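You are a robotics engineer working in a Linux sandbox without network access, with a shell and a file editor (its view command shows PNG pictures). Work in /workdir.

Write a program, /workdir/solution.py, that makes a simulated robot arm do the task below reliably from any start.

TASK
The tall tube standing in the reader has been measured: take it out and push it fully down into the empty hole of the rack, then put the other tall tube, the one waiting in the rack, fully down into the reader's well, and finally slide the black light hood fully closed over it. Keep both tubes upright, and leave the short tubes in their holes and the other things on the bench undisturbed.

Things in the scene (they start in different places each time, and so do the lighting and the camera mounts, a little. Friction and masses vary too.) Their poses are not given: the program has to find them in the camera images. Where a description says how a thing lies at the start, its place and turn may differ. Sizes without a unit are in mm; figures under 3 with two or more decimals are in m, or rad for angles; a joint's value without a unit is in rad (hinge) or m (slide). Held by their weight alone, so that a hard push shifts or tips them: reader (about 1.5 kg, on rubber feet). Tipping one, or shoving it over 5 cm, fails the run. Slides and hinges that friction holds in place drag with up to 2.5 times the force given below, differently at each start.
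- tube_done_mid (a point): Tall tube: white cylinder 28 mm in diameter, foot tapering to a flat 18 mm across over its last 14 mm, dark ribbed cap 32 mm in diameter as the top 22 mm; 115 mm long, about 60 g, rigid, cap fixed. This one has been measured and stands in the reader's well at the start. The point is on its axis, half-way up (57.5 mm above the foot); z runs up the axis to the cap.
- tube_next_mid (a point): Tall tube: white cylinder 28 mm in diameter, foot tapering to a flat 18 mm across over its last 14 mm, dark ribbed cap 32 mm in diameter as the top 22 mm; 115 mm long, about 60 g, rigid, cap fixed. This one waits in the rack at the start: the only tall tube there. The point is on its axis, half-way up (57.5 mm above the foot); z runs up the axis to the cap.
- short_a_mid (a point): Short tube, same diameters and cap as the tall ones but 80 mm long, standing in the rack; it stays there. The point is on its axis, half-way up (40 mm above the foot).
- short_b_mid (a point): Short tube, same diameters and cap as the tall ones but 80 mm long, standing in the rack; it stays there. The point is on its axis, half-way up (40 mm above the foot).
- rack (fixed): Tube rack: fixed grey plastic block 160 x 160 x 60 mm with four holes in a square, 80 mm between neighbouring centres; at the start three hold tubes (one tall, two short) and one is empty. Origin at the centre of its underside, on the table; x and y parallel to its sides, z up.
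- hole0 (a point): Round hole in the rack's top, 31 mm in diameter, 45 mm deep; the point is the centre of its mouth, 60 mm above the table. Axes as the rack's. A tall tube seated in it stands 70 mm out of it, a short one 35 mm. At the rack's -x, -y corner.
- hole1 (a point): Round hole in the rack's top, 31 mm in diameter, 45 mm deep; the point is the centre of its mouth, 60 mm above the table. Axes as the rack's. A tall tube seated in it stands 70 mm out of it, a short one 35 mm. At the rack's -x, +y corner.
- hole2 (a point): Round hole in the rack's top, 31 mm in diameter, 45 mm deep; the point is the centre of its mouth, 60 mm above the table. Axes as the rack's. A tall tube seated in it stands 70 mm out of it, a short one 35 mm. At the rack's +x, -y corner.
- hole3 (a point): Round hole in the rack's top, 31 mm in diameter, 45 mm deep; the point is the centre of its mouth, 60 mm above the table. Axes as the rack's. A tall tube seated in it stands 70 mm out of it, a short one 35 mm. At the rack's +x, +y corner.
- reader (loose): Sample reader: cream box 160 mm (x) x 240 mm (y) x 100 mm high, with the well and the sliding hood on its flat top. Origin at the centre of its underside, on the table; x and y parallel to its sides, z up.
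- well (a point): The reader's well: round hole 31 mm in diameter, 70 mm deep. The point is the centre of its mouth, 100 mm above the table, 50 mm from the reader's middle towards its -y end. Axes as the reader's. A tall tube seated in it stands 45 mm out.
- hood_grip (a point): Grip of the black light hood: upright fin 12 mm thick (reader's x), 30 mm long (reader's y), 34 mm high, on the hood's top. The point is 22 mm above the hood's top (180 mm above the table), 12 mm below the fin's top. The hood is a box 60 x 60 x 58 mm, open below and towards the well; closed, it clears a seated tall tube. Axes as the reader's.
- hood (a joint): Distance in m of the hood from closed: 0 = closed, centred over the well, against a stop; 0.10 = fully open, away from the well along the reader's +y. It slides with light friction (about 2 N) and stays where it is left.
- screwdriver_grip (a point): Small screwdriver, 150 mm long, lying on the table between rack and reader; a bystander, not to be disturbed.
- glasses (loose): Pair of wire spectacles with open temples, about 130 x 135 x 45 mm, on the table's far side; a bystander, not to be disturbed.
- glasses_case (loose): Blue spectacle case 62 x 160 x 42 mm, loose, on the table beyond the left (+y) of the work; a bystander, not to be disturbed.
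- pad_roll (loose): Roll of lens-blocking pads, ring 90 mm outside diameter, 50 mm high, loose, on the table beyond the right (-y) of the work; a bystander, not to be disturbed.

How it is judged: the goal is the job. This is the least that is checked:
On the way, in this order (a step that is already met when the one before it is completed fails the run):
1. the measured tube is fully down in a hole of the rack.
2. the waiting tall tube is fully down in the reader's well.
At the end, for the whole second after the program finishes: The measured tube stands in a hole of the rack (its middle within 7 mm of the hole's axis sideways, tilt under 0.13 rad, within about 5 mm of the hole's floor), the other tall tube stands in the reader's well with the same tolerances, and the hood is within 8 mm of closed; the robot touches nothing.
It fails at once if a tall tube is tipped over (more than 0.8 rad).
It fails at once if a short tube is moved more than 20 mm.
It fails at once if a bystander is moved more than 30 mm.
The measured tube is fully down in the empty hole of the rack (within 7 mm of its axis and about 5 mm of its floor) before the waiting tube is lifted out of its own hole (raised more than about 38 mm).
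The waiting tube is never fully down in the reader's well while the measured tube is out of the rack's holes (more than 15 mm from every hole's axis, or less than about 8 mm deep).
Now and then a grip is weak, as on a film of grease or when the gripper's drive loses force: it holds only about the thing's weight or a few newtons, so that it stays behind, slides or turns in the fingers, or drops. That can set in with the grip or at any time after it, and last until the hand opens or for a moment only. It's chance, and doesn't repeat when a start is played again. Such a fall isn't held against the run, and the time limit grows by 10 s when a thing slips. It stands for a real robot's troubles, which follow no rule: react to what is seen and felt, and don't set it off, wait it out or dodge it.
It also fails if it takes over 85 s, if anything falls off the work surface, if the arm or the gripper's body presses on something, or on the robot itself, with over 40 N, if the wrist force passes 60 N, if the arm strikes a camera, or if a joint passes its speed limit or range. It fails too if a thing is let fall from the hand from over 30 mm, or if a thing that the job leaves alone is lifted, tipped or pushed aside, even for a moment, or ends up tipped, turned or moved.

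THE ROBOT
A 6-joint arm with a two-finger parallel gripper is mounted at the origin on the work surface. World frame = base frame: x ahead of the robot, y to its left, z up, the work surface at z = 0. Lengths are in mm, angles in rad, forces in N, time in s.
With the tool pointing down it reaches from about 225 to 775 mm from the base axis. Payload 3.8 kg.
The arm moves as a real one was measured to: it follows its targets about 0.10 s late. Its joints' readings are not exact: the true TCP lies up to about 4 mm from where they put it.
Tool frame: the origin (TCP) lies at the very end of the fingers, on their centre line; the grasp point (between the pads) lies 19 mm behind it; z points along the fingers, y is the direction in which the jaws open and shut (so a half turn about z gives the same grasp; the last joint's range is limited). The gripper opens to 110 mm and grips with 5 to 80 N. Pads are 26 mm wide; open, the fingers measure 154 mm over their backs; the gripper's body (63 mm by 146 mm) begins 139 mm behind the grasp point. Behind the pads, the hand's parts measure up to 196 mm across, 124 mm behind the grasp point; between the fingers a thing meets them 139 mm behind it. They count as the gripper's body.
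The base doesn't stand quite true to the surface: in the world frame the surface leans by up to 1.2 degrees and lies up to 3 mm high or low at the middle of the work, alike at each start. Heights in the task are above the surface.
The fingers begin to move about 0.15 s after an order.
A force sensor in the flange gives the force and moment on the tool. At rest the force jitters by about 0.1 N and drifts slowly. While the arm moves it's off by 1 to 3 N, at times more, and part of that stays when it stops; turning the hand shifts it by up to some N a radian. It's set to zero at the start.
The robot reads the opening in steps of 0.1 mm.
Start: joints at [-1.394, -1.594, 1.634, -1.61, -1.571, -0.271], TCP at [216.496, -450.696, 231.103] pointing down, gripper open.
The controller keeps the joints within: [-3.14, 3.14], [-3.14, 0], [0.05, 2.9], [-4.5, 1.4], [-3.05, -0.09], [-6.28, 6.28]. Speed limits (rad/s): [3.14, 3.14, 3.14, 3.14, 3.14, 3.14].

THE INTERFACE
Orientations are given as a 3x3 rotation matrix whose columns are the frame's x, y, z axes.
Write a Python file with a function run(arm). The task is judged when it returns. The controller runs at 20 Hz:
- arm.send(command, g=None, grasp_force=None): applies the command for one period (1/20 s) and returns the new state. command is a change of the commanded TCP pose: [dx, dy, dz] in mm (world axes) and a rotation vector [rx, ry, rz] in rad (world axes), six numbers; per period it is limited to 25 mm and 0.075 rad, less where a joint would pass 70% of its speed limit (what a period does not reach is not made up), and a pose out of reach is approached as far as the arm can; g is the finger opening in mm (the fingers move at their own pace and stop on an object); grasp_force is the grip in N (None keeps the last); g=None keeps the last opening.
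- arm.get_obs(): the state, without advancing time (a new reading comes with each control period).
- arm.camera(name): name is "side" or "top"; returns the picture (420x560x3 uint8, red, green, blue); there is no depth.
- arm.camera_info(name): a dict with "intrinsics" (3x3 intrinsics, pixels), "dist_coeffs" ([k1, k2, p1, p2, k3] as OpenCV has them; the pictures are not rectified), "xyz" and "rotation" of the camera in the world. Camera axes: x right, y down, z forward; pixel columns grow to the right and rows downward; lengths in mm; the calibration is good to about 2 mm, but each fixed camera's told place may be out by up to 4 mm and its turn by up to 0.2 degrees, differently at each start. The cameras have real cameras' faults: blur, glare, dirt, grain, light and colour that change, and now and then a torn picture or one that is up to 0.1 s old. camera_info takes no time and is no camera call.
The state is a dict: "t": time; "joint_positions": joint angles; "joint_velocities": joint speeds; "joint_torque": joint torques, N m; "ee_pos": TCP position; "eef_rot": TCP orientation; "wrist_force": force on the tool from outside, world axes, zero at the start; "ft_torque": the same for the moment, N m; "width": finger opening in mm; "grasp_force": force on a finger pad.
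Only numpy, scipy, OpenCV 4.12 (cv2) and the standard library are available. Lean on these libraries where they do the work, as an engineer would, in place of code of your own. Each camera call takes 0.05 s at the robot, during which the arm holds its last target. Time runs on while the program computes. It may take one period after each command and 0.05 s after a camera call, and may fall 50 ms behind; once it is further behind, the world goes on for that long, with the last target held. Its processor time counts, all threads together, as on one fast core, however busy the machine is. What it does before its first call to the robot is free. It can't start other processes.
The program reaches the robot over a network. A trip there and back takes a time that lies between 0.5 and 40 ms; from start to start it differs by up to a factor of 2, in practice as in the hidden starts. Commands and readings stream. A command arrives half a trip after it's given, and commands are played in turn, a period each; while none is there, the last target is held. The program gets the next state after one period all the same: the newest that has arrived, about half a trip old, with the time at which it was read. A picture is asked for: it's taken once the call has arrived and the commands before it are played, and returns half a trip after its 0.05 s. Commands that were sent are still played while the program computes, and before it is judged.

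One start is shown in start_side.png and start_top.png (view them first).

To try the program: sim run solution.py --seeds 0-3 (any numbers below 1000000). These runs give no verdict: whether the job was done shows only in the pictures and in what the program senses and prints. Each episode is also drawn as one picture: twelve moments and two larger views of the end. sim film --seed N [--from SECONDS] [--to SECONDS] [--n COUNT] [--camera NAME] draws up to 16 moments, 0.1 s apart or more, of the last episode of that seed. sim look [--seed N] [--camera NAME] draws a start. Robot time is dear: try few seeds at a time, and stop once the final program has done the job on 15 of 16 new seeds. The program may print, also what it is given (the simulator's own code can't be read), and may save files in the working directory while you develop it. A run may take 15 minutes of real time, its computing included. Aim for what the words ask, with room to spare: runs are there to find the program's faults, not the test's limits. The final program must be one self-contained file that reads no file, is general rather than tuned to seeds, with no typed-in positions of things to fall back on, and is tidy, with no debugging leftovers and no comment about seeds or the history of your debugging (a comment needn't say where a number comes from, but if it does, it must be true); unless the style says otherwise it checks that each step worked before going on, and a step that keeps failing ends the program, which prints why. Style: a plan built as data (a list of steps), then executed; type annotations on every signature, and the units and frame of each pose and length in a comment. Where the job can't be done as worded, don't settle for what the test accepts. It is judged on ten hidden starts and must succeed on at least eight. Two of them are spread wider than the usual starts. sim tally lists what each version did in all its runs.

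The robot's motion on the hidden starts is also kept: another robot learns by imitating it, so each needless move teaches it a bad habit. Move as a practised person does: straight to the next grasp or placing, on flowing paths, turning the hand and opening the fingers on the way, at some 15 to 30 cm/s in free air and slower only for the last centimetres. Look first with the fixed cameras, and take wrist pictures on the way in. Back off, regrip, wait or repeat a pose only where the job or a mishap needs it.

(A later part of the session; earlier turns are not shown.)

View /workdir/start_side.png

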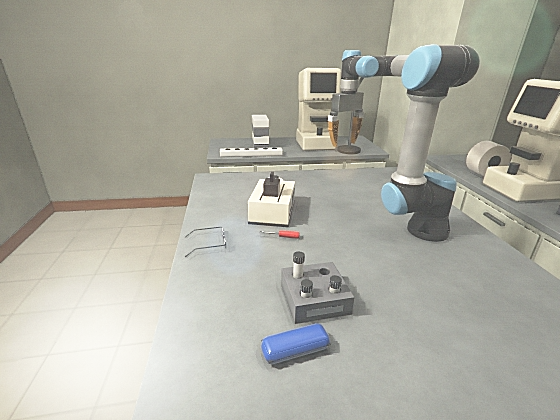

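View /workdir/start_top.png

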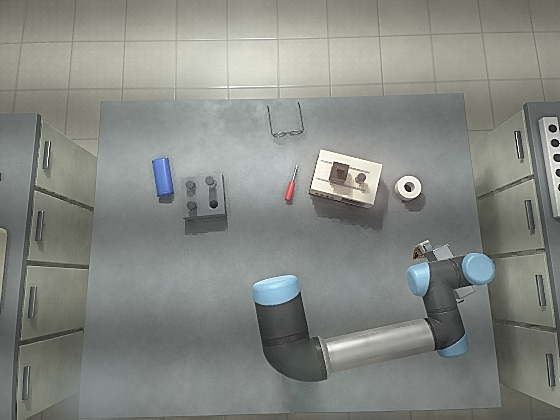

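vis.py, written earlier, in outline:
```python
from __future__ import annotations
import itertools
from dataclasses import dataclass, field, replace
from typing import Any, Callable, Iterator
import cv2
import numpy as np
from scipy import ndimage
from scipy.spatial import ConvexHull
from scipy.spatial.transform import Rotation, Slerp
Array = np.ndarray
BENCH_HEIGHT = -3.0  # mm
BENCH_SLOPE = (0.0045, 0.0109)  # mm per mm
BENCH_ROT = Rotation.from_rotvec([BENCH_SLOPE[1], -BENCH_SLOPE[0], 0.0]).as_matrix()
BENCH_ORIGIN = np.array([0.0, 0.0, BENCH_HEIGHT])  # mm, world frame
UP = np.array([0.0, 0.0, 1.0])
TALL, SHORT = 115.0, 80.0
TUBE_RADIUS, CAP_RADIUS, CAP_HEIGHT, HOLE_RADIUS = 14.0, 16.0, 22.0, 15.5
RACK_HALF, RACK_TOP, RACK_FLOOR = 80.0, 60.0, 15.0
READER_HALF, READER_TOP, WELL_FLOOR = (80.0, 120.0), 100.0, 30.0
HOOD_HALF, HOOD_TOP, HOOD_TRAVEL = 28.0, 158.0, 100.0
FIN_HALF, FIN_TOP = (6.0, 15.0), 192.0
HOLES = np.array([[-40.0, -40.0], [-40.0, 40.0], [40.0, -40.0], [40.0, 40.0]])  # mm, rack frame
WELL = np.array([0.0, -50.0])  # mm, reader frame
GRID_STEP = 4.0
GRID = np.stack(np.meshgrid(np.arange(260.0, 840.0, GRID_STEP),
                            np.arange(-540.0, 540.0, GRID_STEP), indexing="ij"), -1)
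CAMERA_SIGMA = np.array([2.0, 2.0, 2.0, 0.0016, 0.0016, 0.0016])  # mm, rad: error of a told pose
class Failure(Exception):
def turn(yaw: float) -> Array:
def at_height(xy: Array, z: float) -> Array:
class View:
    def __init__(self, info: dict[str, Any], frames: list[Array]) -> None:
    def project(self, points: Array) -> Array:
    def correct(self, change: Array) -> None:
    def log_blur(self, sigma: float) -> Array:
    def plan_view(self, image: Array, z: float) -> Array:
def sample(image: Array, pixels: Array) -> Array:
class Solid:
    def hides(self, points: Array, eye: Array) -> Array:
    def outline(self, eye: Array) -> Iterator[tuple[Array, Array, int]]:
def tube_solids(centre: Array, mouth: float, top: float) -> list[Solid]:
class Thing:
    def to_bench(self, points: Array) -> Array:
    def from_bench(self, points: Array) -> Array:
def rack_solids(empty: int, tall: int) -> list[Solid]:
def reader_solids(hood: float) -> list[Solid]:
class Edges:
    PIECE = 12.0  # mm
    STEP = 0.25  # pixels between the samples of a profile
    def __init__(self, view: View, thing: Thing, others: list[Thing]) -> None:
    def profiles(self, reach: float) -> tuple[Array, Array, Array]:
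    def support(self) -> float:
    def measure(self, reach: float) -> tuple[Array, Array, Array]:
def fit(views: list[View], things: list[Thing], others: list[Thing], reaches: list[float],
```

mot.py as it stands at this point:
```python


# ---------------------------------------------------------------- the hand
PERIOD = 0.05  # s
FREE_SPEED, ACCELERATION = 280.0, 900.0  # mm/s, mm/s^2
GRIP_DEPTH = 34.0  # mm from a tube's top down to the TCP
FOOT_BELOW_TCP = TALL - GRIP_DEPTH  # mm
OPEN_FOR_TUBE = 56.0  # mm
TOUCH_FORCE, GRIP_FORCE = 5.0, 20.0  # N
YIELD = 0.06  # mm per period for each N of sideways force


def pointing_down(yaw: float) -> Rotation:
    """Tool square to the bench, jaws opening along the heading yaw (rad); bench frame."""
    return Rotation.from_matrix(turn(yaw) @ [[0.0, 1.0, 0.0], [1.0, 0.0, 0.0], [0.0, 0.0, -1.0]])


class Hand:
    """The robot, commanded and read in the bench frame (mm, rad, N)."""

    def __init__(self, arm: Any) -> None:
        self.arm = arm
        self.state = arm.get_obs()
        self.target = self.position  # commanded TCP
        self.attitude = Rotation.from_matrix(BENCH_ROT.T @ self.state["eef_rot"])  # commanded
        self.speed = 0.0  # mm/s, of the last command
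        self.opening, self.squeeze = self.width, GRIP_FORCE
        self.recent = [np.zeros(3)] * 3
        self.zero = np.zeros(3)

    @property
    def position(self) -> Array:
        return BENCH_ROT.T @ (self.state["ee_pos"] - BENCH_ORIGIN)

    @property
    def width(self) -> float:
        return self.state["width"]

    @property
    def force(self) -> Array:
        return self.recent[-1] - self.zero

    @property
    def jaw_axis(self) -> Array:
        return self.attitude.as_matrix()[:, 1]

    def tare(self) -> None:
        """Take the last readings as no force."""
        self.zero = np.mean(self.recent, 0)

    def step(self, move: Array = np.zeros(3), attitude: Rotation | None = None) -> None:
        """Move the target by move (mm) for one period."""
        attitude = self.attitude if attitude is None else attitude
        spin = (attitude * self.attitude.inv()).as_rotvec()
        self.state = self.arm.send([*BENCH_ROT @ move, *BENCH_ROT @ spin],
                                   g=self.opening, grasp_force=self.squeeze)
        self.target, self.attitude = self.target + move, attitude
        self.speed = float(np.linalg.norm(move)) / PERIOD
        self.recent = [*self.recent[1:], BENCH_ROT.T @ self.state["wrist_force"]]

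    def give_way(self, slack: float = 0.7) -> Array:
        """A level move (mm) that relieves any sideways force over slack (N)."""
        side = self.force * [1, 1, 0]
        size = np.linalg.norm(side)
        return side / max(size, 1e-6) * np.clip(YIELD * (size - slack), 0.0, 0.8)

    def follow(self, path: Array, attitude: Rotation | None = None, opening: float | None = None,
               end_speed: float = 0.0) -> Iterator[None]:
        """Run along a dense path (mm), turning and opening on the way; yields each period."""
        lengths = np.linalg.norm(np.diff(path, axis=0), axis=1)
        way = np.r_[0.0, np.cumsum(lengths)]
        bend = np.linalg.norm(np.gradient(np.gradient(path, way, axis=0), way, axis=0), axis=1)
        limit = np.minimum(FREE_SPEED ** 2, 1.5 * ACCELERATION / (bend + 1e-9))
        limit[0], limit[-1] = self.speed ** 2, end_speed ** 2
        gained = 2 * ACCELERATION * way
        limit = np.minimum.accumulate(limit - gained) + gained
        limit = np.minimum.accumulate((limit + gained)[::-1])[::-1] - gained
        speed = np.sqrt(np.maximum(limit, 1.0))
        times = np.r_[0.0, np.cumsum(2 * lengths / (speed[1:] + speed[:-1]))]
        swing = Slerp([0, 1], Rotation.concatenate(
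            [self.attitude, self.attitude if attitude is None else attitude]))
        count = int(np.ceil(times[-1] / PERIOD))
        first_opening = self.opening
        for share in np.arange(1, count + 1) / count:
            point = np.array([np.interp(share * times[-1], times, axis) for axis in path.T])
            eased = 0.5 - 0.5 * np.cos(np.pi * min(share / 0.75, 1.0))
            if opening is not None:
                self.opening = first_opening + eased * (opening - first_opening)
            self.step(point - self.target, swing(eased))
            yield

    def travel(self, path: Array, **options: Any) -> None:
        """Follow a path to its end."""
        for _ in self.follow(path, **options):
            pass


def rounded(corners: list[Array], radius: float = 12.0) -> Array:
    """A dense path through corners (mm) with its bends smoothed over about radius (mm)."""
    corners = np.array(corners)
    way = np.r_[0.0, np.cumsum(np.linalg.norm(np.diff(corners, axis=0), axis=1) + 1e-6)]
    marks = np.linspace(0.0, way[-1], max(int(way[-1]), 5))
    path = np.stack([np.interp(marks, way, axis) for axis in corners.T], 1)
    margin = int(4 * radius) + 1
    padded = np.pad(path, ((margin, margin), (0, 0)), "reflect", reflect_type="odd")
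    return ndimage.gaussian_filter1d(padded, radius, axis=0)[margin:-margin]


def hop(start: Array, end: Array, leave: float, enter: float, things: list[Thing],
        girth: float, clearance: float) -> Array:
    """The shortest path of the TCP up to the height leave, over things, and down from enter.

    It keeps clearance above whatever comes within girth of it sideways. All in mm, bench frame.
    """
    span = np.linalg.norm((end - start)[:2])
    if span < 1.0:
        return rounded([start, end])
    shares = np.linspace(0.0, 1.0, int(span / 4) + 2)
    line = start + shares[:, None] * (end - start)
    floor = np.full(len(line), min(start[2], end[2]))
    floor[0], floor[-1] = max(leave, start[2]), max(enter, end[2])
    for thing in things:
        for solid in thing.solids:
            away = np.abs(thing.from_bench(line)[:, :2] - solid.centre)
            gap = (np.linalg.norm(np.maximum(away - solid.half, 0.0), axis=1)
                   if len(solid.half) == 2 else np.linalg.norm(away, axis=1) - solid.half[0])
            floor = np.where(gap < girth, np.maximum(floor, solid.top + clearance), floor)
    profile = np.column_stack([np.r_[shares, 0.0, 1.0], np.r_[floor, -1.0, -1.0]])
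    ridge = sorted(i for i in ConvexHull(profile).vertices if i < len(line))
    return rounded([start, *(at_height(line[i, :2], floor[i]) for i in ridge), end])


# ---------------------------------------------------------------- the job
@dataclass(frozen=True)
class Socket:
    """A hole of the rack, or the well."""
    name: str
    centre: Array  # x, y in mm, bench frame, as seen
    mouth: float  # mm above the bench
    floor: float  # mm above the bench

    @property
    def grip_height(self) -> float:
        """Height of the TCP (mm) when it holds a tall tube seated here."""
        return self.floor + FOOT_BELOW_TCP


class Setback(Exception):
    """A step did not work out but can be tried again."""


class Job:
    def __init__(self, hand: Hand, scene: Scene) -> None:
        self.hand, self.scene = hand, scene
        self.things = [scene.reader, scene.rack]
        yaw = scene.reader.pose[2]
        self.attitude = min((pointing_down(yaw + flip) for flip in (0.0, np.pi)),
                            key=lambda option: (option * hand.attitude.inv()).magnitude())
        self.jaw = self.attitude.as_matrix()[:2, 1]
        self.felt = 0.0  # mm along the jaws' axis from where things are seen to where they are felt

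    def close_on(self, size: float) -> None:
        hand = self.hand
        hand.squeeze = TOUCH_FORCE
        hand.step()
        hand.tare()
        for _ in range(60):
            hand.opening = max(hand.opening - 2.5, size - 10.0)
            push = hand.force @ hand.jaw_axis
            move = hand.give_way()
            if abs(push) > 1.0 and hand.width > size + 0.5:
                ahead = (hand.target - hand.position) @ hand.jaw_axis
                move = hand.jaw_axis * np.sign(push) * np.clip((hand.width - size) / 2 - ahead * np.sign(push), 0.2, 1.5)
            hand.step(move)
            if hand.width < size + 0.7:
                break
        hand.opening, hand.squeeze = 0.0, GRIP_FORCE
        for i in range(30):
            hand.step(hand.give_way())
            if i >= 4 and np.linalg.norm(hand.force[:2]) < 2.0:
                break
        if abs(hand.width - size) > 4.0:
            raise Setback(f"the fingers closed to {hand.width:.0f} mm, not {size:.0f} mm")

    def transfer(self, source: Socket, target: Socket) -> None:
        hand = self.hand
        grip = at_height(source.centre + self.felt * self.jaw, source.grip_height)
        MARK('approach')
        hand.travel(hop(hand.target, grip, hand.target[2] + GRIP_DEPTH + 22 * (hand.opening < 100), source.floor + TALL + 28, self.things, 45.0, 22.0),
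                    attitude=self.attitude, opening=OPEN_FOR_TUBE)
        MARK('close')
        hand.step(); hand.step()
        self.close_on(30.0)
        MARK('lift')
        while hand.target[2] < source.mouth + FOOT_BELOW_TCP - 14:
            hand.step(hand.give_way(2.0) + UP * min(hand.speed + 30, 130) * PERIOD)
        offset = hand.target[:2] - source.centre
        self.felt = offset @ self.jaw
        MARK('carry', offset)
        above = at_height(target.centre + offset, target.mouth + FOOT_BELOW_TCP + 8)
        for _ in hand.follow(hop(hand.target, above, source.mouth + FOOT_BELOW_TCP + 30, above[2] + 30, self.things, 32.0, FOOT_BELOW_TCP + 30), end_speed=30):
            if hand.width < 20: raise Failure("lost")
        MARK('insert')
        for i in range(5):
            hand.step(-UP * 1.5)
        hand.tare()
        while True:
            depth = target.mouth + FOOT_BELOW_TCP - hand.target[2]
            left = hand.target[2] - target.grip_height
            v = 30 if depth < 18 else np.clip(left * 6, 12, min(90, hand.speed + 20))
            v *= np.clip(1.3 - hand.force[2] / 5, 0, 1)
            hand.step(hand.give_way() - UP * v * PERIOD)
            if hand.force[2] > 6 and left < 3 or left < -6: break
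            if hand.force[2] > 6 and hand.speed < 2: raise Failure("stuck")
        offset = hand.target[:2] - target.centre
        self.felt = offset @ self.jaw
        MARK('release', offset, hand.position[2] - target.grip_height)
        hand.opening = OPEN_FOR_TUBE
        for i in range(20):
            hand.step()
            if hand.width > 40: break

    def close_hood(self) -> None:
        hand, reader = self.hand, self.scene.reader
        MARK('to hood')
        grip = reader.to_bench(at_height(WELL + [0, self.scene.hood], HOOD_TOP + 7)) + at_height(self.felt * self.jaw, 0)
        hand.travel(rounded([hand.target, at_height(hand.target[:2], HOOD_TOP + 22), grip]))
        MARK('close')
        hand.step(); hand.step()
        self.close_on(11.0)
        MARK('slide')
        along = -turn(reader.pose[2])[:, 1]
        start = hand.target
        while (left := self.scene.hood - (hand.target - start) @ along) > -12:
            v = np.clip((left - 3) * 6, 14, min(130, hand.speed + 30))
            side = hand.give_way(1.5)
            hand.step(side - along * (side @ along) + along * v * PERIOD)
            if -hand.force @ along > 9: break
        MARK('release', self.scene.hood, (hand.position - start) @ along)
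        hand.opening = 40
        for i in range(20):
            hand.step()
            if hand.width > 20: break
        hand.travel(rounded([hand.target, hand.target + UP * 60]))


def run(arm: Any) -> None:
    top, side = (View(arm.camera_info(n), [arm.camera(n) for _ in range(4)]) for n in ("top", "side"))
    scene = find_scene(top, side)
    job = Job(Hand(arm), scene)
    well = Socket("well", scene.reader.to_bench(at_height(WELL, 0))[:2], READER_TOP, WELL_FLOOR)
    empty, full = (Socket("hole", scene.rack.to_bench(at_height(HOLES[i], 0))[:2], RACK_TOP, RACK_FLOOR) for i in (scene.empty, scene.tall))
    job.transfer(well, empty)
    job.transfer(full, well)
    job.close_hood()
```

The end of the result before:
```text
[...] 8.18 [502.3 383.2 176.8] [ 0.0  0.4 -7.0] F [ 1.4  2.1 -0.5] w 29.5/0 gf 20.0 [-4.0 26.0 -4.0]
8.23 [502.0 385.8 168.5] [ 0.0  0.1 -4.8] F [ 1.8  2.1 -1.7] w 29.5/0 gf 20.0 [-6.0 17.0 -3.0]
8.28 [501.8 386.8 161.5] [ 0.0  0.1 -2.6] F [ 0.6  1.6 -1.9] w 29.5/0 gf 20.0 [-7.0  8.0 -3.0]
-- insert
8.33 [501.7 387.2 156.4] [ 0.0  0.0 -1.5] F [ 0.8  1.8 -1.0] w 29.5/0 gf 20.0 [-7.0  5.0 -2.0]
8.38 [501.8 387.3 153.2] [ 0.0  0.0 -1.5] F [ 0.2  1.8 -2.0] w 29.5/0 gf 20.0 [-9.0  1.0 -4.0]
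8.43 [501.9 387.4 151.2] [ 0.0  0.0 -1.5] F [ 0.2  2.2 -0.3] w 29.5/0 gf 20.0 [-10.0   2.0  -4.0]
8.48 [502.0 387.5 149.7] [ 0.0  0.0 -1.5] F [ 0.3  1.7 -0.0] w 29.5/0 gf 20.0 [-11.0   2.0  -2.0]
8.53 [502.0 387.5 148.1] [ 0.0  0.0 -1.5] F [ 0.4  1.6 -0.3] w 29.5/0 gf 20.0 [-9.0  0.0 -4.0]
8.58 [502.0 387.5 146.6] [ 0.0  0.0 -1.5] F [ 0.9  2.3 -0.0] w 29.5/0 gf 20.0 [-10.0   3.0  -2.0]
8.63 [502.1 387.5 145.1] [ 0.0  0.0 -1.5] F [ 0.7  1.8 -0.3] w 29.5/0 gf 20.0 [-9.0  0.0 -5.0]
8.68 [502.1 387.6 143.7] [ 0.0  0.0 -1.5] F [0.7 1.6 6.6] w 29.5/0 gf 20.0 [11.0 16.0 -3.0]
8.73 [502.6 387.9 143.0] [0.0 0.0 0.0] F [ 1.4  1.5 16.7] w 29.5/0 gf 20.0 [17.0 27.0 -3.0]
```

```bash
cd /workdir; cat > wig.py <<'E'

def MARK(*a): pass
def run(arm):
    import json
    top, side = (View(arm.camera_info(n), [arm.camera(n) for _ in range(4)]) for n in ("top", "side"))
    scene = find_scene(top, side)
    job = Job(Hand(arm), scene); h=job.hand
    well = scene.reader.to_bench(at_height(WELL, 0))[:2]
    hole = scene.rack.to_bench(at_height(HOLES[scene.empty], 0))[:2]
    def wait(n):
        for i in range(n): h.step()
    def tq(): return BENCH_ROT.T@h.state['ft_torque']
    def wig(t0):
        c=h.target.copy(); out=[]
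        for ax in (h.attitude.as_matrix()[:,1],h.attitude.as_matrix()[:,0]):
            e=[]
            for s in (1,-1):
                for i in range(60):
                    h.step(ax*s*.25); f=np.cross(UP,tq()-t0)/.35
                    if -f@ax*s>1.5: break
                e.append((h.position-c)@ax)
                h.step(-ax*s*.8); wait(2)
            m=np.mean(e); h.step(ax*(m-(h.target-c)@ax)); wait(3); out.append(round(e[0]-e[1],1))
        return h.target[:2].copy(),out
    h.travel(hop(h.target,at_height(well,111),0,175,job.things,45,22),attitude=job.attitude,opening=56)
    wait(5); t0=tq(); job.close_on(30); h.squeeze=60; wait(4)
    h.travel(rounded([h.target,h.target+UP*4])); wait(3)
    pw,ww=wig(t0)
    above=at_height(hole+pw-well,60+81+5)
    h.travel(hop(h.target,above,215,180,job.things,32,111)); wait(5); h.tare(); t0=tq()
    for d in [(0,0),(5,0),(-5,0),(0,5),(0,-5),(6,6),(-6,6),(6,-6),(-6,-6)]:
        h.step(UP*(146-h.target[2])); wait(2); h.step(above+[*d,0]-h.target); wait(2)
        while h.target[2]>102 and h.force[2]<5: h.step(h.give_way()*1.5-UP*(.7 if h.target[2]>125 else 2))
        if h.target[2]<=102: break
    wait(3); ph,wh=wig(t0)
    print('W',json.dumps([np.round(x,2).tolist() for x in(well,hole,job.jaw,pw-well,ph-hole,ph-hole-pw+well,ww,wh,d)]))
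E
cat vis.py mot.py wig.py > devw.py; sim run devw.py --seeds 0-11 | grep -E '^    W|stopped' | tee wig.txt
```

```text
    W [[424.77, 224.92], [526.42, -39.01], [0.96, -0.29], [0.67, -0.23], [0.65, -2.81], [-0.02, -2.58], [3.2, 4.1], [2.7, 4.9], [0, 0]]
    W [[589.13, -331.17], [508.49, 91.31], [0.96, 0.26], [0.79, 0.22], [0.94, 3.35], [0.15, 3.13], [3.2, 4.0], [2.5, 5.5], [0, 0]]
    W [[387.61, 196.33], [664.52, -157.02], [0.97, -0.24], [-1.7, 0.49], [-1.29, -2.17], [0.41, -2.66], [2.2, 3.9], [2.3, 4.8], [0, 0]]
    W [[575.0, -291.59], [546.54, 181.83], [1.0, 0.05], [1.4, 0.05], [0.75, 1.84], [-0.65, 1.79], [2.9, 4.0], [2.6, 5.3], [0, 0]]
    W [[643.47, 134.03], [563.59, -303.68], [0.97, -0.25], [1.69, -0.45], [0.96, -4.09], [-0.73, -3.64], [2.2, 4.1], [2.1, 4.8], [0, 0]]
    W [[559.96, -296.33], [500.94, 389.34], [0.99, -0.14], [1.96, -0.39], [-0.57, 6.4], [-2.53, 6.79], [1.7, 3.8], [2.5, 4.9], [0, 5]]
    W [[589.28, 132.91], [650.01, -170.43], [1.0, -0.08], [1.75, -0.1], [0.64, -1.84], [-1.11, -1.75], [1.9, 3.8], [2.4, 5.0], [0, 0]]
    W [[502.2, -139.87], [461.49, 388.52], [0.99, -0.17], [0.8, -0.14], [0.72, 2.91], [-0.08, 3.05], [3.0, 4.1], [2.0, 5.1], [0, 0]]
    W [[505.62, 143.73], [602.69, -167.49], [0.99, 0.17], [-0.37, 13.03], [0.68, 11.9], [1.05, -1.13], [2.1, 3.0], [3.4, 6.0], [0, 0]]
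    W [[579.21, -278.26], [674.75, 208.73], [0.99, 0.16], [-0.89, -0.18], [-0.6, 2.58], [0.3, 2.77], [2.9, 4.0], [2.6, 5.0], [0, 0]]
    W [[587.02, 46.58], [576.38, -212.83], [0.98, -0.21], [1.71, -0.4], [1.5, -2.83], [-0.21, -2.42], [2.2, 4.0], [2.1, 5.0], [0, 0]]
    W [[395.51, 278.77], [492.23, -314.74], [0.96, -0.28], [0.97, -0.33], [-0.52, -3.87], [-1.5, -3.54], [3.0, 4.2], [2.4, 5.0], [0, 0]]
```

```bash
cd /workdir; python3 - <<'E'
s=open('mot.py').read()
s=s.replace("YIELD = 0.06  # mm per period for each N of sideways force","""YIELD = 0.07  # mm per period for each N of sideways force
LEVER = 0.32  # m from the force sensor to about where the fingers or a held tube are pushed
# The arm's readings run a little wider than the cameras', as found by feeling for the holes.
ARM_SCALE, ARM_SCALE_CENTRE = 1.007, np.array([430.0, 0.0])  # ratio; mm, bench frame""")
s=s.replace("OPEN_FOR_TUBE = 56.0  # mm","OPEN_FOR_TUBE, OPEN_FOR_FIN = 56.0, 38.0  # mm\nWIDTH_ON_CAP, WIDTH_ON_FIN = 30.0, 11.0  # mm, as the gripper reads them")
s=s.replace("TOUCH_FORCE, GRIP_FORCE = 5.0, 20.0","TOUCH_FORCE, TUBE_FORCE, FIN_FORCE = 5.0, 20.0, 40.0").replace("self.width, GRIP_FORCE","self.width, TUBE_FORCE")
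s=s.replace('''        self.recent = [*self.recent[1:], BENCH_ROT.T @ self.state["wrist_force"]]''','''        # Sideways forces are read from the moment, which is far less noisy.
        side = np.cross(UP, BENCH_ROT.T @ self.state["ft_torque"]) / LEVER
        self.recent = [*self.recent[1:], side + UP * (BENCH_ROT[:, 2] @ self.state["wrist_force"])]''')
s=s.replace("slack: float = 0.7","slack: float = 0.4")
s=s.replace("limit = np.minimum(FREE_SPEED ** 2, 1.5","top_speed = np.interp(np.linalg.norm(path[:, :2], axis=1), STRETCHED, [FREE_SPEED, 100.0])\n        limit = np.minimum(top_speed ** 2, 1.5")
s=s.replace("GRIP_DEPTH = 34.0","STRETCHED = (690.0, 770.0)  # mm from the base axis; over this range the elbow needs ever more time\nGRIP_DEPTH = 34.0")
a=s.index("class Setback")
s=s[:a]+'''class Setback(Exception):
    """A step did not work out but can be tried again."""


def as_reached(seen: Array) -> Array:
    """The x, y at which the arm finds a place that the cameras saw (mm, bench frame)."""
    return ARM_SCALE_CENTRE + ARM_SCALE * (seen[:2] - ARM_SCALE_CENTRE)


class Job:
    """The skills that the plan's steps are made of."""

    def __init__(self, hand: Hand, scene: Scene) -> None:
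        self.hand, self.scene = hand, scene
        self.well = Socket("the well", as_reached(scene.reader.to_bench(at_height(WELL, 0.0))),
                           READER_TOP, WELL_FLOOR)
        self.empty_hole, self.waiting_hole = (
            Socket(f"hole {i}", as_reached(scene.rack.to_bench(at_height(HOLES[i], 0.0))),
                   RACK_TOP, RACK_FLOOR) for i in (scene.empty, scene.tall))
        self.occupied = [self.well, self.waiting_hole]
        # One attitude serves throughout: the jaws lie across the hood's track.
        self.attitude = min((pointing_down(scene.reader.pose[2] + flip) for flip in (0.0, np.pi)),
                            key=lambda option: (option * hand.attitude.inv()).magnitude())
        self.jaw = self.attitude.as_matrix()[:2, 1]
        self.felt = np.zeros(2)  # mm, bench frame: from where things are seen to where they are felt

    def obstacles(self) -> list[Thing]:
        """Reader, rack and the tubes as they stand now."""
        scene = self.scene
        tubes = [solid for socket in self.occupied
                 for solid in tube_solids(socket.centre, socket.mouth, socket.floor + TALL)]
        return [Thing(scene.reader.pose, reader_solids(scene.hood)[:3]),
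                Thing(scene.rack.pose, [s for s in scene.rack.solids if s.top <= RACK_FLOOR + SHORT
                                        and s.centre.tolist() != HOLES[scene.tall].tolist()]),
                Thing(np.zeros(3), tubes)]

    def note_felt(self, socket: Socket) -> None:
        """The hand is centred on the socket along its jaws: remember the cameras' error."""
        self.felt = self.jaw * ((self.hand.target[:2] - socket.centre) @ self.jaw)

    def grip(self, size: float, squeeze: float) -> None:
        """Close gently on something size mm thick, centre on it, then squeeze (N)."""
        hand = self.hand
        hand.squeeze = TOUCH_FORCE
        for tick in range(50):
            hand.opening = max(hand.opening - 3.0, size - 12.0)
            if tick < 5:  # the arm comes to rest before the fingers arrive
                hand.step()
                hand.tare()
                continue
            push = hand.force @ hand.jaw_axis
            move = np.zeros(3)
            if abs(push) > 0.6:
                towards = hand.jaw_axis * np.sign(push)
                to_go = (hand.width - size) / 2 + 0.7 - (hand.target - hand.position) @ towards
                move = towards * np.clip(to_go, 0.0, 1.5)
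            hand.step(move)
            if hand.width < size + 1.0:
                break
        hand.opening, hand.squeeze = 0.0, squeeze
        for tick in range(20):
            hand.step(hand.give_way())
            if tick >= 2 and np.linalg.norm(hand.force[:2]) < 1.0:
                break
        if abs(hand.width - size) > 4.0:
            raise Setback(f"the fingers closed to {hand.width:.0f} mm, not {size:.0f} mm")

    def release(self, opening: float) -> None:
        """Open the fingers (mm) and return as soon as they are clear of what they held."""
        hand = self.hand
        held = hand.width
        hand.opening = opening
        for _ in range(20):
            hand.step()
            if hand.width > min(held + 3.0, opening - 1.0):
                return
        raise Failure("the fingers do not open")

    def check_held(self) -> None:
        if self.hand.width < WIDTH_ON_CAP - 8.0:
            MARK('LOST', self.hand.position)
            raise Setback("the tube slipped out of the fingers")

    def take(self, source: Socket) -> None:
        """Grip the tube by its cap and draw it up to the socket's mouth."""
        hand = self.hand
        grip = at_height(source.centre + self.felt, source.grip_height)
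        MARK('approach')
        hand.travel(hop(hand.target, grip, 0.0, source.floor + TALL + 28, self.obstacles(), 40.0, 22.0),
                    attitude=self.attitude, opening=OPEN_FOR_TUBE)
        MARK('close')
        self.grip(WIDTH_ON_CAP, TUBE_FORCE)
        MARK('lift')
        self.note_felt(source)
        while hand.target[2] < source.mouth + FOOT_BELOW_TCP - 14:
            hand.step(hand.give_way(1.0) + UP * min(hand.speed + 35.0, 150.0) * PERIOD)
            self.check_held()
        self.occupied.remove(source)

    def carry(self, source: Socket, target: Socket) -> None:
        """Bring the held tube's foot to just above the target's mouth."""
        hand = self.hand
        MARK('carry', self.felt)
        offset = hand.target[:2] - source.centre
        above = at_height(target.centre + offset, target.mouth + FOOT_BELOW_TCP + 7)
        path = hop(hand.target, above, source.mouth + FOOT_BELOW_TCP + 35, above[2] + 35,
                   self.obstacles(), 32.0, FOOT_BELOW_TCP + 35)
        for _ in hand.follow(path, end_speed=30.0):
            self.check_held()

    def push_down(self, target: Socket) -> float:
        """Lower the held tube, giving way sideways, until it is stopped; returns its depth (mm)."""
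        hand = self.hand
        for tick in range(120):
            depth = target.mouth + FOOT_BELOW_TCP - hand.target[2]
            left = hand.target[2] - target.grip_height
            if tick < 6:  # still in the air, at a steady speed
                hand.tare()
            elif hand.force[2] > 5.0 or left < -4.0:
                break
            speed = 30.0 if depth < 14 else np.clip(7 * left, 14.0, min(110.0, hand.speed + 25))
            speed *= np.clip(1.5 - np.linalg.norm(hand.force[:2]) / 3, 0.2, 1.0)
            hand.step(hand.give_way() - UP * speed * PERIOD)
            self.check_held()
        hand.step(UP * max(hand.position[2] - hand.target[2] - 0.5, 0.0))
        return target.mouth + FOOT_BELOW_TCP - hand.position[2]

    def insert(self, target: Socket) -> None:
        """Seat the held tube and let go; if it lands on the rim, feel round for the hole."""
        hand = self.hand
        aim = hand.target[:2]
        MARK('insert')
        for offset in SEARCH_OFFSETS:
            if offset.any():
                clear = hand.target[2] + 12.0
                hand.travel(rounded([hand.target, at_height(hand.target[:2], clear),
                                     at_height(aim + offset @ self.attitude.as_matrix()[:2, :2].T, clear)], 2.0))
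            depth = self.push_down(target)
            MARK('pushed', depth - target.mouth + target.floor, hand.force, hand.target[:2] - aim)
            if depth > 16.0:
                break
        else:
            raise Failure(f"the tube does not go into {target.name}")
        self.note_felt(target)
        self.occupied.append(target)
        self.release(OPEN_FOR_TUBE)

    def transfer(self, source: Socket, target: Socket) -> None:
        try:
            self.take(source)
            self.carry(source, target)
            self.insert(target)
        except Setback:
            hand = self.hand
            hand.opening = OPEN_FOR_TUBE
            if np.linalg.norm(hand.position[:2] - source.centre) > 10:
                raise Failure("dropped")
            if source not in self.occupied: self.occupied.append(source)
            self.release(OPEN_FOR_TUBE)
            raise

    def close_hood(self) -> None:
        """Grip the hood's fin and slide it until its stop is felt."""
        hand, scene = self.hand, self.scene
        along = -turn(scene.reader.pose[2])[:, 1]  # the way it closes
        grip = at_height(self.well.centre + self.felt, HOOD_TOP + 7) - along * scene.hood
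        MARK('to hood')
        rise = [at_height(hand.target[:2], HOOD_TOP + 22)] if hand.target[2] < HOOD_TOP else []
        hand.travel(rounded([hand.target, *rise, grip]), opening=OPEN_FOR_FIN)
        MARK('close')
        try:
            self.grip(WIDTH_ON_FIN, FIN_FORCE)
            MARK('slide')
            self.slide_hood(along)
        finally:
            self.release(OPEN_FOR_FIN)

    def slide_hood(self, along: Array) -> None:
        """Slide the gripped hood in the direction along, leaning on it so that the reader stays."""
        hand, scene = self.hand, self.scene
        start, opening, speed = hand.target, scene.hood, 0.0
        F=[]
        while (left := opening - (hand.target - start) @ along) > -12.0:
            speed = np.clip(7 * (left - 3.0), 16.0, min(150.0, speed + 30.0))
            side = hand.jaw_axis * (hand.give_way(0.0) @ hand.jaw_axis)
            lean = np.clip(0.02 * (LEAN_FORCE - hand.force[2]), -0.3, 0.3)
            lean = min(lean, hand.target[2] - start[2] + 3.0)
            hand.step(side - UP * lean + along * speed * PERIOD)
            F.append(-hand.force @ along)
            still_open = opening - (hand.position - start) @ along
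            if hand.width < WIDTH_ON_FIN - 5.0:
                MARK('LOST', still_open)
                scene.hood = np.clip(still_open + 32.0, 0.0, opening)
                raise Setback("the hood's fin slipped out of the fingers")
            if -hand.force @ along > STOP_FORCE + 0.02 * speed:
                MARK('stop', opening, still_open, np.median(F), max(F[:-3] or [0]), hand.force)
                hand.step(along * ((hand.position - hand.target) @ along))
                scene.hood = max(still_open, 0.0)
                if still_open > 14.0:
                    raise Setback(f"the hood sticks {still_open:.0f} mm short of closed")
                return
        scene.hood = 8.0
        raise Setback("the hood's stop was not felt")

    def withdraw(self) -> None:
        """Lift the open hand clear of the fin."""
        hand = self.hand
        hand.travel(rounded([hand.target, at_height(hand.target[:2], FIN_TOP + 25)]))
        for _ in range(3):
            hand.step()


LEAN_FORCE, STOP_FORCE = 12.0, 6.5
SEARCH_OFFSETS = np.array([[0, 0], [7, 0], [-7, 0], [0, 6], [0, -6], [14, 0], [-14, 0],
                           [8, 7], [-8, 7], [8, -7], [-8, -7], [21, 0], [-21, 0]], float)


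@dataclass(frozen=True)
class Step:
    """One line of the plan."""
    name: str
    skill: Callable[..., None]
    sockets: tuple[Socket, ...] = ()
    tries: int = 4


def make_plan(job: Job) -> list[Step]:
    return [Step("move the measured tube to the rack", job.transfer, (job.well, job.empty_hole)),
            Step("move the waiting tube to the reader", job.transfer, (job.waiting_hole, job.well)),
            Step("close the hood", job.close_hood),
            Step("withdraw", job.withdraw)]


def execute(step: Step) -> None:
    for _ in range(step.tries):
        try:
            return step.skill(*step.sockets)
        except Setback as setback:
            print(f"{step.name}: {setback}")
    raise Failure(f"could not {step.name} in {step.tries} tries")


def run(arm: Any) -> None:
    top, side = (View(arm.camera_info(n), [arm.camera(n) for _ in range(4)]) for n in ("top", "side"))
    try:
        scene = find_scene(top, side)
        for step in make_plan(Job(Hand(arm), scene)):
            execute(step)
    except Failure as failure:
        print(f"Stopped: {failure}")
    else:
        print("Done.")
'''
open('mot.py','w').write(s)
E
cat vis.py mot.py wrap.py > dev.py; sim run dev.py --seeds 4-11 | grep -v drawn | sed 's/(forces.*limit)//'
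```

```text
seed 4: ran (25.49 s, 1.58 s of it while the program computed)
  peaks : {'wrist_N': 14.2, 'joint_speed': 0.35}
  printed:
    5.67 carry [ 0.1 -0. ]
    9.42 pushed 0.5 [-0.1  0.4 10.5] [0. 0.]
    11.92 carry [ 0.1 -0. ]
    15.57 pushed 0.3 [-0.4 -0.1 11. ] [0.1 0. ]
    18.82 stop 94.0 3.6 3.6 4.0 [ 3.7  8.4 10.5]
    Done.
    AUDIT t=19.7 reader moved [-1.1 -0.2  0.1] hood 5.0 rack swapped True
    log 7435_10114
seed 5: ran (25.63 s, 1.49 s of it while the program computed)
  peaks : {'wrist_N': 18.66, 'joint_speed': 0.36}
  printed:
    4.48 carry [ 1.6 -0.2]
    9.18 pushed 0.6 [-0.4  0.1 10. ] [-0.4  0.2]
    11.83 carry [ 1.2 -0.2]
    16.48 pushed -0.1 [-1.1  0.4 12.2] [ 1.  -0.7]
    20.28 stop 90.0 -8.4 3.1 4.1 [ 0.5 10.3 14. ]
    Done.
    AUDIT t=21.2 reader moved [ 0.1 -0.3  0. ] hood -4.0 rack swapped True
    log 7119_10348
seed 6: ran (24.57 s, 1.51 s of it while the program computed)
  peaks : {'wrist_N': 14.73, 'joint_speed': 0.32}
  printed:
    5.58 carry [ 1.5 -0.1]
    8.72 pushed 0.6 [-0.4  0.2  9.7] [-0.2  0. ]
    11.22 carry [ 1.3 -0.1]
    14.57 pushed 0.2 [-1.  -0.2 13.9] [ 0. -0.]
    18.02 stop 92.0 0.7 3.7 4.3 [ 1.1  7.7 11.5]
    Done.
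    AUDIT t=18.9 reader moved [-0.4  0.1  0.2] hood -2.0 rack swapped True
    log 7292_10221
seed 7: ran (24.52 s, 1.52 s of it while the program computed)
  peaks : {'wrist_N': 17.07, 'joint_speed': 0.37}
  printed:
    4.62 carry [ 0. -0.]
    8.88 pushed 0.5 [-1.1 -0.6 13.2] [0. 0.]
    11.38 carry [ 0. -0.]
    15.53 pushed 0.3 [-1.   0.7 14.7] [0. 0.]
    18.98 stop 88.0 -2.3 3.6 4.7 [ 1.6  8.8 12.1]
    Done.
    AUDIT t=19.9 reader moved [-0.2  0.  -0. ] hood -1.0 rack swapped True
    log 7103_10180
seed 8: ran (24.6 s, 1.53 s of it while the program computed)
  peaks : {'wrist_N': 15.53, 'joint_speed': 0.28}
  printed:
    5.42 carry [1.5 0.3]
    8.62 pushed 0.7 [ 0.   0.4 10.9] [0. 0.]
    11.28 carry [1.5 0.3]
    14.97 pushed 0.3 [-0.9 -0.3 13.4] [0. 0.]
    18.18 stop 88.0 3.5 2.6 3.0 [-0.8  9.5 12. ]
    Done.
    AUDIT t=19.1 reader moved [-0.5 -0.5  0.1] hood 1.0 rack swapped True
    log 7434_10259
seed 9: ran (25.35 s, 1.54 s of it while the program computed)
  peaks : {'wrist_N': 19.68, 'joint_speed': 0.26}
  printed:
    4.47 carry [-1.4 -0.2]
    8.43 pushed -0.1 [-1.7 -1.2 10.6] [-0.2 -0.7]
    11.07 carry [-1.8 -0.3]
    15.72 pushed 3.7 [-0.1 -0.   1.1] [0. 0.]
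    19.82 stop 94.0 -5.1 3.4 4.4 [-2.7  9.3 14.7]
    Done.
    AUDIT t=20.7 reader moved [-0.   0.2  0.1] hood -1.0 rack swapped True
    log 7417_10392
seed 10: ran (23.44 s, 1.52 s of it while the program computed)
  peaks : {'wrist_N': 14.18, 'joint_speed': 0.35}
  printed:
    5.28 carry [ 1.4 -0.3]
    8.22 pushed 0.6 [-0.1  0.3 10.2] [0. 0.]
    10.72 carry [ 1.4 -0.3]
    13.93 pushed 0.3 [-1.1 -0.1 12.2] [0. 0.]
    17.18 stop 90.0 3.0 2.3 2.8 [ 2.7  7.8 11. ]
    Done.
    AUDIT t=18.1 reader moved [-0.4 -0.1  0. ] hood 1.0 rack swapped True
    log 7454_10403
seed 11: ran (26.91 s, 1.52 s of it while the program computed)
  peaks : {'wrist_N': 16.52, 'joint_speed': 0.41}
  printed:
    5.78 carry [ 0.3 -0.1]
    10.08 pushed 0.7 [-0.3  0.6 10.8] [-0.1  0. ]
    12.53 carry [ 0.3 -0.1]
    16.68 pushed -0.1 [-0.9 -0.3 11.9] [ 0.7 -0.2]
    20.18 stop 88.0 2.4 4.3 4.8 [ 4.4 10.3  9.1]
    Done.
    AUDIT t=21.1 reader moved [-0.5 -0.7 -0. ] hood 5.0 rack swapped True
    log 7342_10213
8 run
```

```bash
cd /workdir; sim run dev.py --seeds 12-25 | grep -v -E 'drawn|printed|carry|Done' | sed 's/(forces.*limit)//'
```

```text
seed 12: ran (24.52 s, 1.57 s of it while the program computed)
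  peaks : {'wrist_N': 17.33, 'joint_speed': 0.38}
    8.73 pushed 0.5 [-1.1 -0.7 12.5] [0. 0.]
    15.68 pushed 0.3 [-0.8  0.5 14. ] [0. 0.]
    18.98 stop 96.0 1.9 4.4 4.8 [ 1.7 10.8 13. ]
    AUDIT t=19.9 reader moved [-0. -0.  0.] hood -5.0 rack swapped True
    log 7119_10409
seed 13: ran (25.22 s, 1.48 s of it while the program computed)
  peaks : {'wrist_N': 15.24, 'joint_speed': 0.35}
    8.88 pushed 0.5 [-0.7 -0.5 10.9] [0. 0.]
    15.72 pushed 0.4 [-0.8  0.6 11.8] [0. 0.]
    19.43 stop 98.0 -2.8 2.6 3.6 [ 1.3  8.1 11.9]
    AUDIT t=20.3 reader moved [-0.5 -0.2  0.1] hood -4.0 rack swapped True
    log 7148_10298
seed 14: ran (26.02 s, 1.5 s of it while the program computed)
  peaks : {'wrist_N': 18.67, 'joint_speed': 0.25}
    9.25 pushed 0.6 [-0.9 -0.7 10. ] [0. 0.]
    16.15 pushed 0.1 [-1.1  0.2 12.5] [0. 0.]
    20.05 stop 76.0 -5.2 1.8 2.9 [-3.2  8.9 13.7]
    AUDIT t=20.9 reader moved [-0.1  0.2  0. ] hood -4.0 rack swapped True
    log 7197_10202
seed 15: ran (27.81 s, 1.55 s of it while the program computed)
  peaks : {'wrist_N': 14.43, 'joint_speed': 0.37}
    10.22 pushed 0.5 [ 0.   0.1 10.2] [0. 0.]
    17.07 pushed 3.6 [ 0.3 -0.1  1.4] [ 0.2 -0.1]
    20.77 stop 98.0 1.7 4.1 4.5 [ 3.1  7.5 10.8]
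    AUDIT t=21.7 reader moved [-1.2 -0.   0.2] hood 5.0 rack swapped True
    log 7231_10337
seed 16: ran (23.92 s, 1.58 s of it while the program computed)
  peaks : {'wrist_N': 16.78, 'joint_speed': 0.37}
    8.43 pushed 0.7 [-0.8 -0.3 11.7] [0. 0.]
    14.93 pushed 0.2 [-1.   1.  17.5] [0. 0.]
    18.62 stop 88.0 -0.4 3.6 4.4 [ 0.6  6.9 12.7]
    AUDIT t=19.5 reader moved [-0.4  0.2  0.1] hood 0.0 rack swapped True
    log 7456_10131
seed 17: ran (24.68 s, 1.48 s of it while the program computed)
  peaks : {'wrist_N': 14.0, 'joint_speed': 0.32}
    8.47 pushed 0.6 [ 0.2 -0.2 10.7] [0. 0.]
    14.72 pushed 0.2 [-0.4 -0.1 10.6] [0.6 0.3]
    18.07 stop 100.0 3.1 2.6 3.0 [ 1.5  7.3 10.5]
    AUDIT t=19.0 reader moved [-0.8 -0.5  0.1] hood 5.0 rack swapped True
    log 7248_10152
seed 18: ran (24.15 s, 1.49 s of it while the program computed)
  peaks : {'wrist_N': 20.16, 'joint_speed': 0.46}
    8.06 pushed -2.7 [-0.5  1.  13.8] [0.3 0.5]
    15.51 pushed -0.3 [-0.8 -0.9  9.8] [-0. -2.]
    19.16 stop 76.0 -7.5 2.6 3.7 [ 1.6 11.  15.4]
    AUDIT t=20.1 reader moved [-0.1 -0.5 -0. ] hood -9.0 rack swapped True
    log 7173_10323
seed 19: ran (24.92 s, 1.51 s of it while the program computed)
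  peaks : {'wrist_N': 16.17, 'joint_speed': 0.39}
    8.74 pushed 1.1 [-1.9  0.3 15.2] [0.3 0.2]
    15.64 pushed -0.3 [-2.1  0.1 10.4] [-0.5 -0.5]
    19.39 stop 84.0 -5.9 2.1 3.2 [ 1.5  7.6 13.2]
    AUDIT t=20.3 reader moved [ 0.4 -0.4 -0.1] hood -4.0 rack swapped True
    log 7255_10227
seed 20: ran (24.76 s, 1.57 s of it while the program computed)
  peaks : {'wrist_N': 19.89, 'joint_speed': 0.34}
    8.78 pushed 1.1 [-1.6 -0.9 14.5] [ 0.1 -0.2]
    16.07 pushed -0.3 [-1.8  3.8 13.4] [-0.   0.2]
    19.73 stop 86.0 -6.9 3.1 4.0 [-1.3  9.6 15. ]
    AUDIT t=20.6 reader moved [-0.1 -0.   0. ] hood 1.0 rack swapped True
    log 7167_10134
seed 21: ran (23.72 s, 1.52 s of it while the program computed)
  peaks : {'wrist_N': 14.97, 'joint_speed': 0.36}
    8.23 pushed 0.6 [-0.5  0.3 11. ] [0. 0.]
    14.28 pushed 0.4 [-0.7 -0.2 12.1] [0. 0.]
    17.48 stop 94.0 4.0 3.6 3.9 [ 2.5  7.  11.3]
    AUDIT t=18.4 reader moved [-1.   0.3  0.2] hood 1.0 rack swapped True
    log 7215_10370
seed 22: ran (24.08 s, 1.53 s of it while the program computed)
  peaks : {'wrist_N': 19.87, 'joint_speed': 0.3}
    8.26 pushed 0.6 [-0.4 -0.3 11. ] [-0.2 -0.1]
    15.01 pushed 0.2 [-1.   0.7 16.5] [0.7 0.3]
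    18.76 stop 88.0 -1.0 2.4 3.2 [-1.7  9.4 14.9]
    AUDIT t=19.7 reader moved [-0.4  0.1  0.1] hood -3.0 rack swapped True
    log 7255_10249
seed 23: ran (24.37 s, 1.57 s of it while the program computed)
  peaks : {'wrist_N': 15.15, 'joint_speed': 0.38}
    8.44 pushed 1.0 [-0.6  1.  17.4] [-0.  0.]
    14.24 pushed 0.1 [-1.2 -0.1 17.5] [0. 0.]
    17.94 stop 100.0 2.4 4.1 4.5 [ 2.8  8.4 11.1]
    AUDIT t=18.8 reader moved [-0.3 -0.1  0.1] hood 5.0 rack swapped True
    log 7129_10202
seed 24: ran (24.95 s, 1.5 s of it while the program computed)
  peaks : {'wrist_N': 19.79, 'joint_speed': 0.33}
    8.86 pushed 1.0 [-0.4 -0.7 12.6] [0. 0.]
    16.06 pushed -0.3 [-0.2  0.4 11.2] [ 0. -0.]
    19.91 stop 92.0 -2.9 3.5 4.6 [-1.   9.8 14.6]
    AUDIT t=20.8 reader moved [-1.   0.1  0.3] hood 0.0 rack swapped True
    log 7390_10321
seed 25: ran (23.14 s, 1.47 s of it while the program computed)
  peaks : {'wrist_N': 16.18, 'joint_speed': 0.33}
    8.18 pushed 3.0 [ 0.2 -0.2  2.2] [ 0.1 -0. ]
    13.88 pushed 0.4 [-0.4  0.3 13.4] [0.8 0.4]
    17.13 stop 98.0 4.6 4.0 4.3 [ 1.   9.5 12.1]
    AUDIT t=18.0 reader moved [-1.4 -0.2  0.3] hood 0.0 rack swapped True
    log 7326_10224
14 run
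```

```bash
cd /workdir; cat > ev.py <<'E'
import pickle,glob,numpy as np,os
for f in sorted(glob.glob('logs/*.pkl'),key=os.path.getmtime):
    L,M,_,_=pickle.load(open(f,'rb'))
    for (i,m),(j,_) in zip(M,M[1:]):
        if m[0] in('lift','carry','insert','slide'):
            g=np.array([o['grasp_force'] for o in L[i:j-1]]); w=np.array([o['width'] for o in L[i:j-1]])
            if len(g) and (g.min()<19.5 or np.ptp(w)>.25): print(f,m[0],'%.2f'%L[i]['t'],g.min().round(1),g.max().round(1),w.min(),w.max())
E
python3 ev.py
cat > hd.py <<'E'
import pickle,glob
from vis import *
np.set_printoptions(precision=1,suppress=True,linewidth=200)
R=[]
for f in glob.glob('logs/*.pkl'):
    L,M,P,I=pickle.load(open(f,'rb'))
    st=[m for i,m in M if m[0]=='stop']
    if not st: continue
    true=st[0][1]-st[0][2]
    sc=find_scene(*(View(I[n],[im for i,m,im in P if m==n and i==0]) for n in('top','side')))
    row=[sc.reader.pose[1],true,sc.hood-true]
    for v in sc.views:
        E=Edges(v,Thing(sc.reader.pose,reader_solids(true)),[]); off,w,sl=E.measure(2); x,y,z=E.points[:,1].T
        ay=turn(sc.reader.pose[2])[:2,1]; s=sl[:,:2]@ay; yy=y+50-true
        for zz,sg in ((158,28),(158,-28),(100,28),(100,-28)):
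            k=(z==zz)&(abs(yy-sg)<.01)&(w>0)
            row.append(np.average(off[k]/s[k],weights=w[k]) if k.any() else np.nan)
    R.append(row)
R=np.array(R); print(R[np.argsort(R[:,0])])
E
OMP_NUM_THREADS=1 python3 hd.py
```

```text
logs/7234_10404.pkl lift 5.53 13.6 13.6 29.259999999999998 29.259999999999998
logs/7234_10404.pkl carry 6.08 13.6 13.6 29.259999999999998 29.259999999999998
logs/7234_10404.pkl insert 8.47 13.6 13.6 29.119999999999997 29.259999999999998
logs/7417_10392.pkl carry 4.53 7.7 20.0 28.56 29.959999999999997
logs/7417_10392.pkl lift 10.82 10.4 10.8 29.539999999999996 29.539999999999996
logs/7417_10392.pkl carry 11.12 10.4 10.4 29.539999999999996 29.539999999999996
logs/7417_10392.pkl insert 13.88 10.4 10.4 29.539999999999996 29.539999999999996
logs/7231_10337.pkl lift 12.47 16.3 20.0 28.839999999999996 29.4
logs/7231_10337.pkl carry 12.78 16.3 16.3 28.98 28.98
logs/7231_10337.pkl insert 15.22 16.3 16.3 28.98 28.98
logs/7173_10323.pkl carry 4.06 4.6 20.0 27.72 30.52
logs/7326_10224.pkl carry 5.13 20.0 20.0 28.56 29.539999999999996
[[-357.5   92.9   -6.9    nan   -1.7    2.8    nan    nan  -14.2   -5.7    nan]
 [-309.3   83.5   -7.5    nan   -6.8    2.4    nan    nan   -5.5   -8.1    nan]
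 [-295.1   94.9   -2.9    nan   -2.8    0.3    nan    nan   -0.9   -6.3    nan]
 [-272.9   89.9   -5.9    nan   -3.    -3.     nan    nan  -18.6   -2.2    nan]
 [-246.8   98.4   -8.4    nan   -5.1   -4.     nan    nan   -2.2  -11.8    nan]
 [-228.9   99.1   -5.1    nan   -2.    -5.9    nan    nan   -1.3   -4.     nan]
 [-134.8   88.4   -0.4    nan   -1.7    0.3    nan    nan  -12.2   -5.3    nan]
 [-131.2   94.1    1.9    nan   -2.1   -0.2    nan    nan    0.3   -5.7    nan]
 [-126.8   89.    -1.     nan   -2.2   -0.3    nan    nan   -2.5   -4.7    nan]
 [-119.9   81.2   -5.2    nan   -3.4   -4.5    nan    nan   -6.3   -5.9    nan]
 [ -90.6   90.3   -2.3    0.6   -2.6    nan    nan    nan   -2.6   -8.1    nan]
 [ -65.7  100.8   -2.8    0.8   -2.7    nan    nan    nan    0.    -3.3    nan]
 [  80.7   93.4    4.6    0.5    nan    nan    0.7    nan   -1.     0.9    nan]
 [  95.5   87.     3.     0.6    nan    nan    2.3    nan   -1.5   -2.     nan]
 [ 106.4   90.     4.     1.4    nan    nan    1.4    nan   -1.4   -3.7    nan]
 [ 182.4   90.4    3.6    1.1    nan    nan    6.8    nan    0.6   -1.6    nan]
 [ 182.8   91.3    0.7    1.1    nan    nan    4.     nan    1.8   -0.9    nan]
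 [ 193.    84.5    3.5    0.9    nan    nan    1.     nan    1.5   -1.7    nan]
 [ 196.4   96.9    3.1    1.5    nan    nan    4.4    nan    1.4   -0.9    nan]
 [ 208.1   97.6    2.4    1.4    nan    nan    6.5    nan   -1.5   -2.2    nan]
 [ 326.7   85.6    2.4    0.4    nan    nan   -2.8    nan   -2.3   -2.2    nan]
 [ 352.5   96.3    1.7    0.4    nan    nan   -2.8    nan   -0.9   -1.6    nan]]
```

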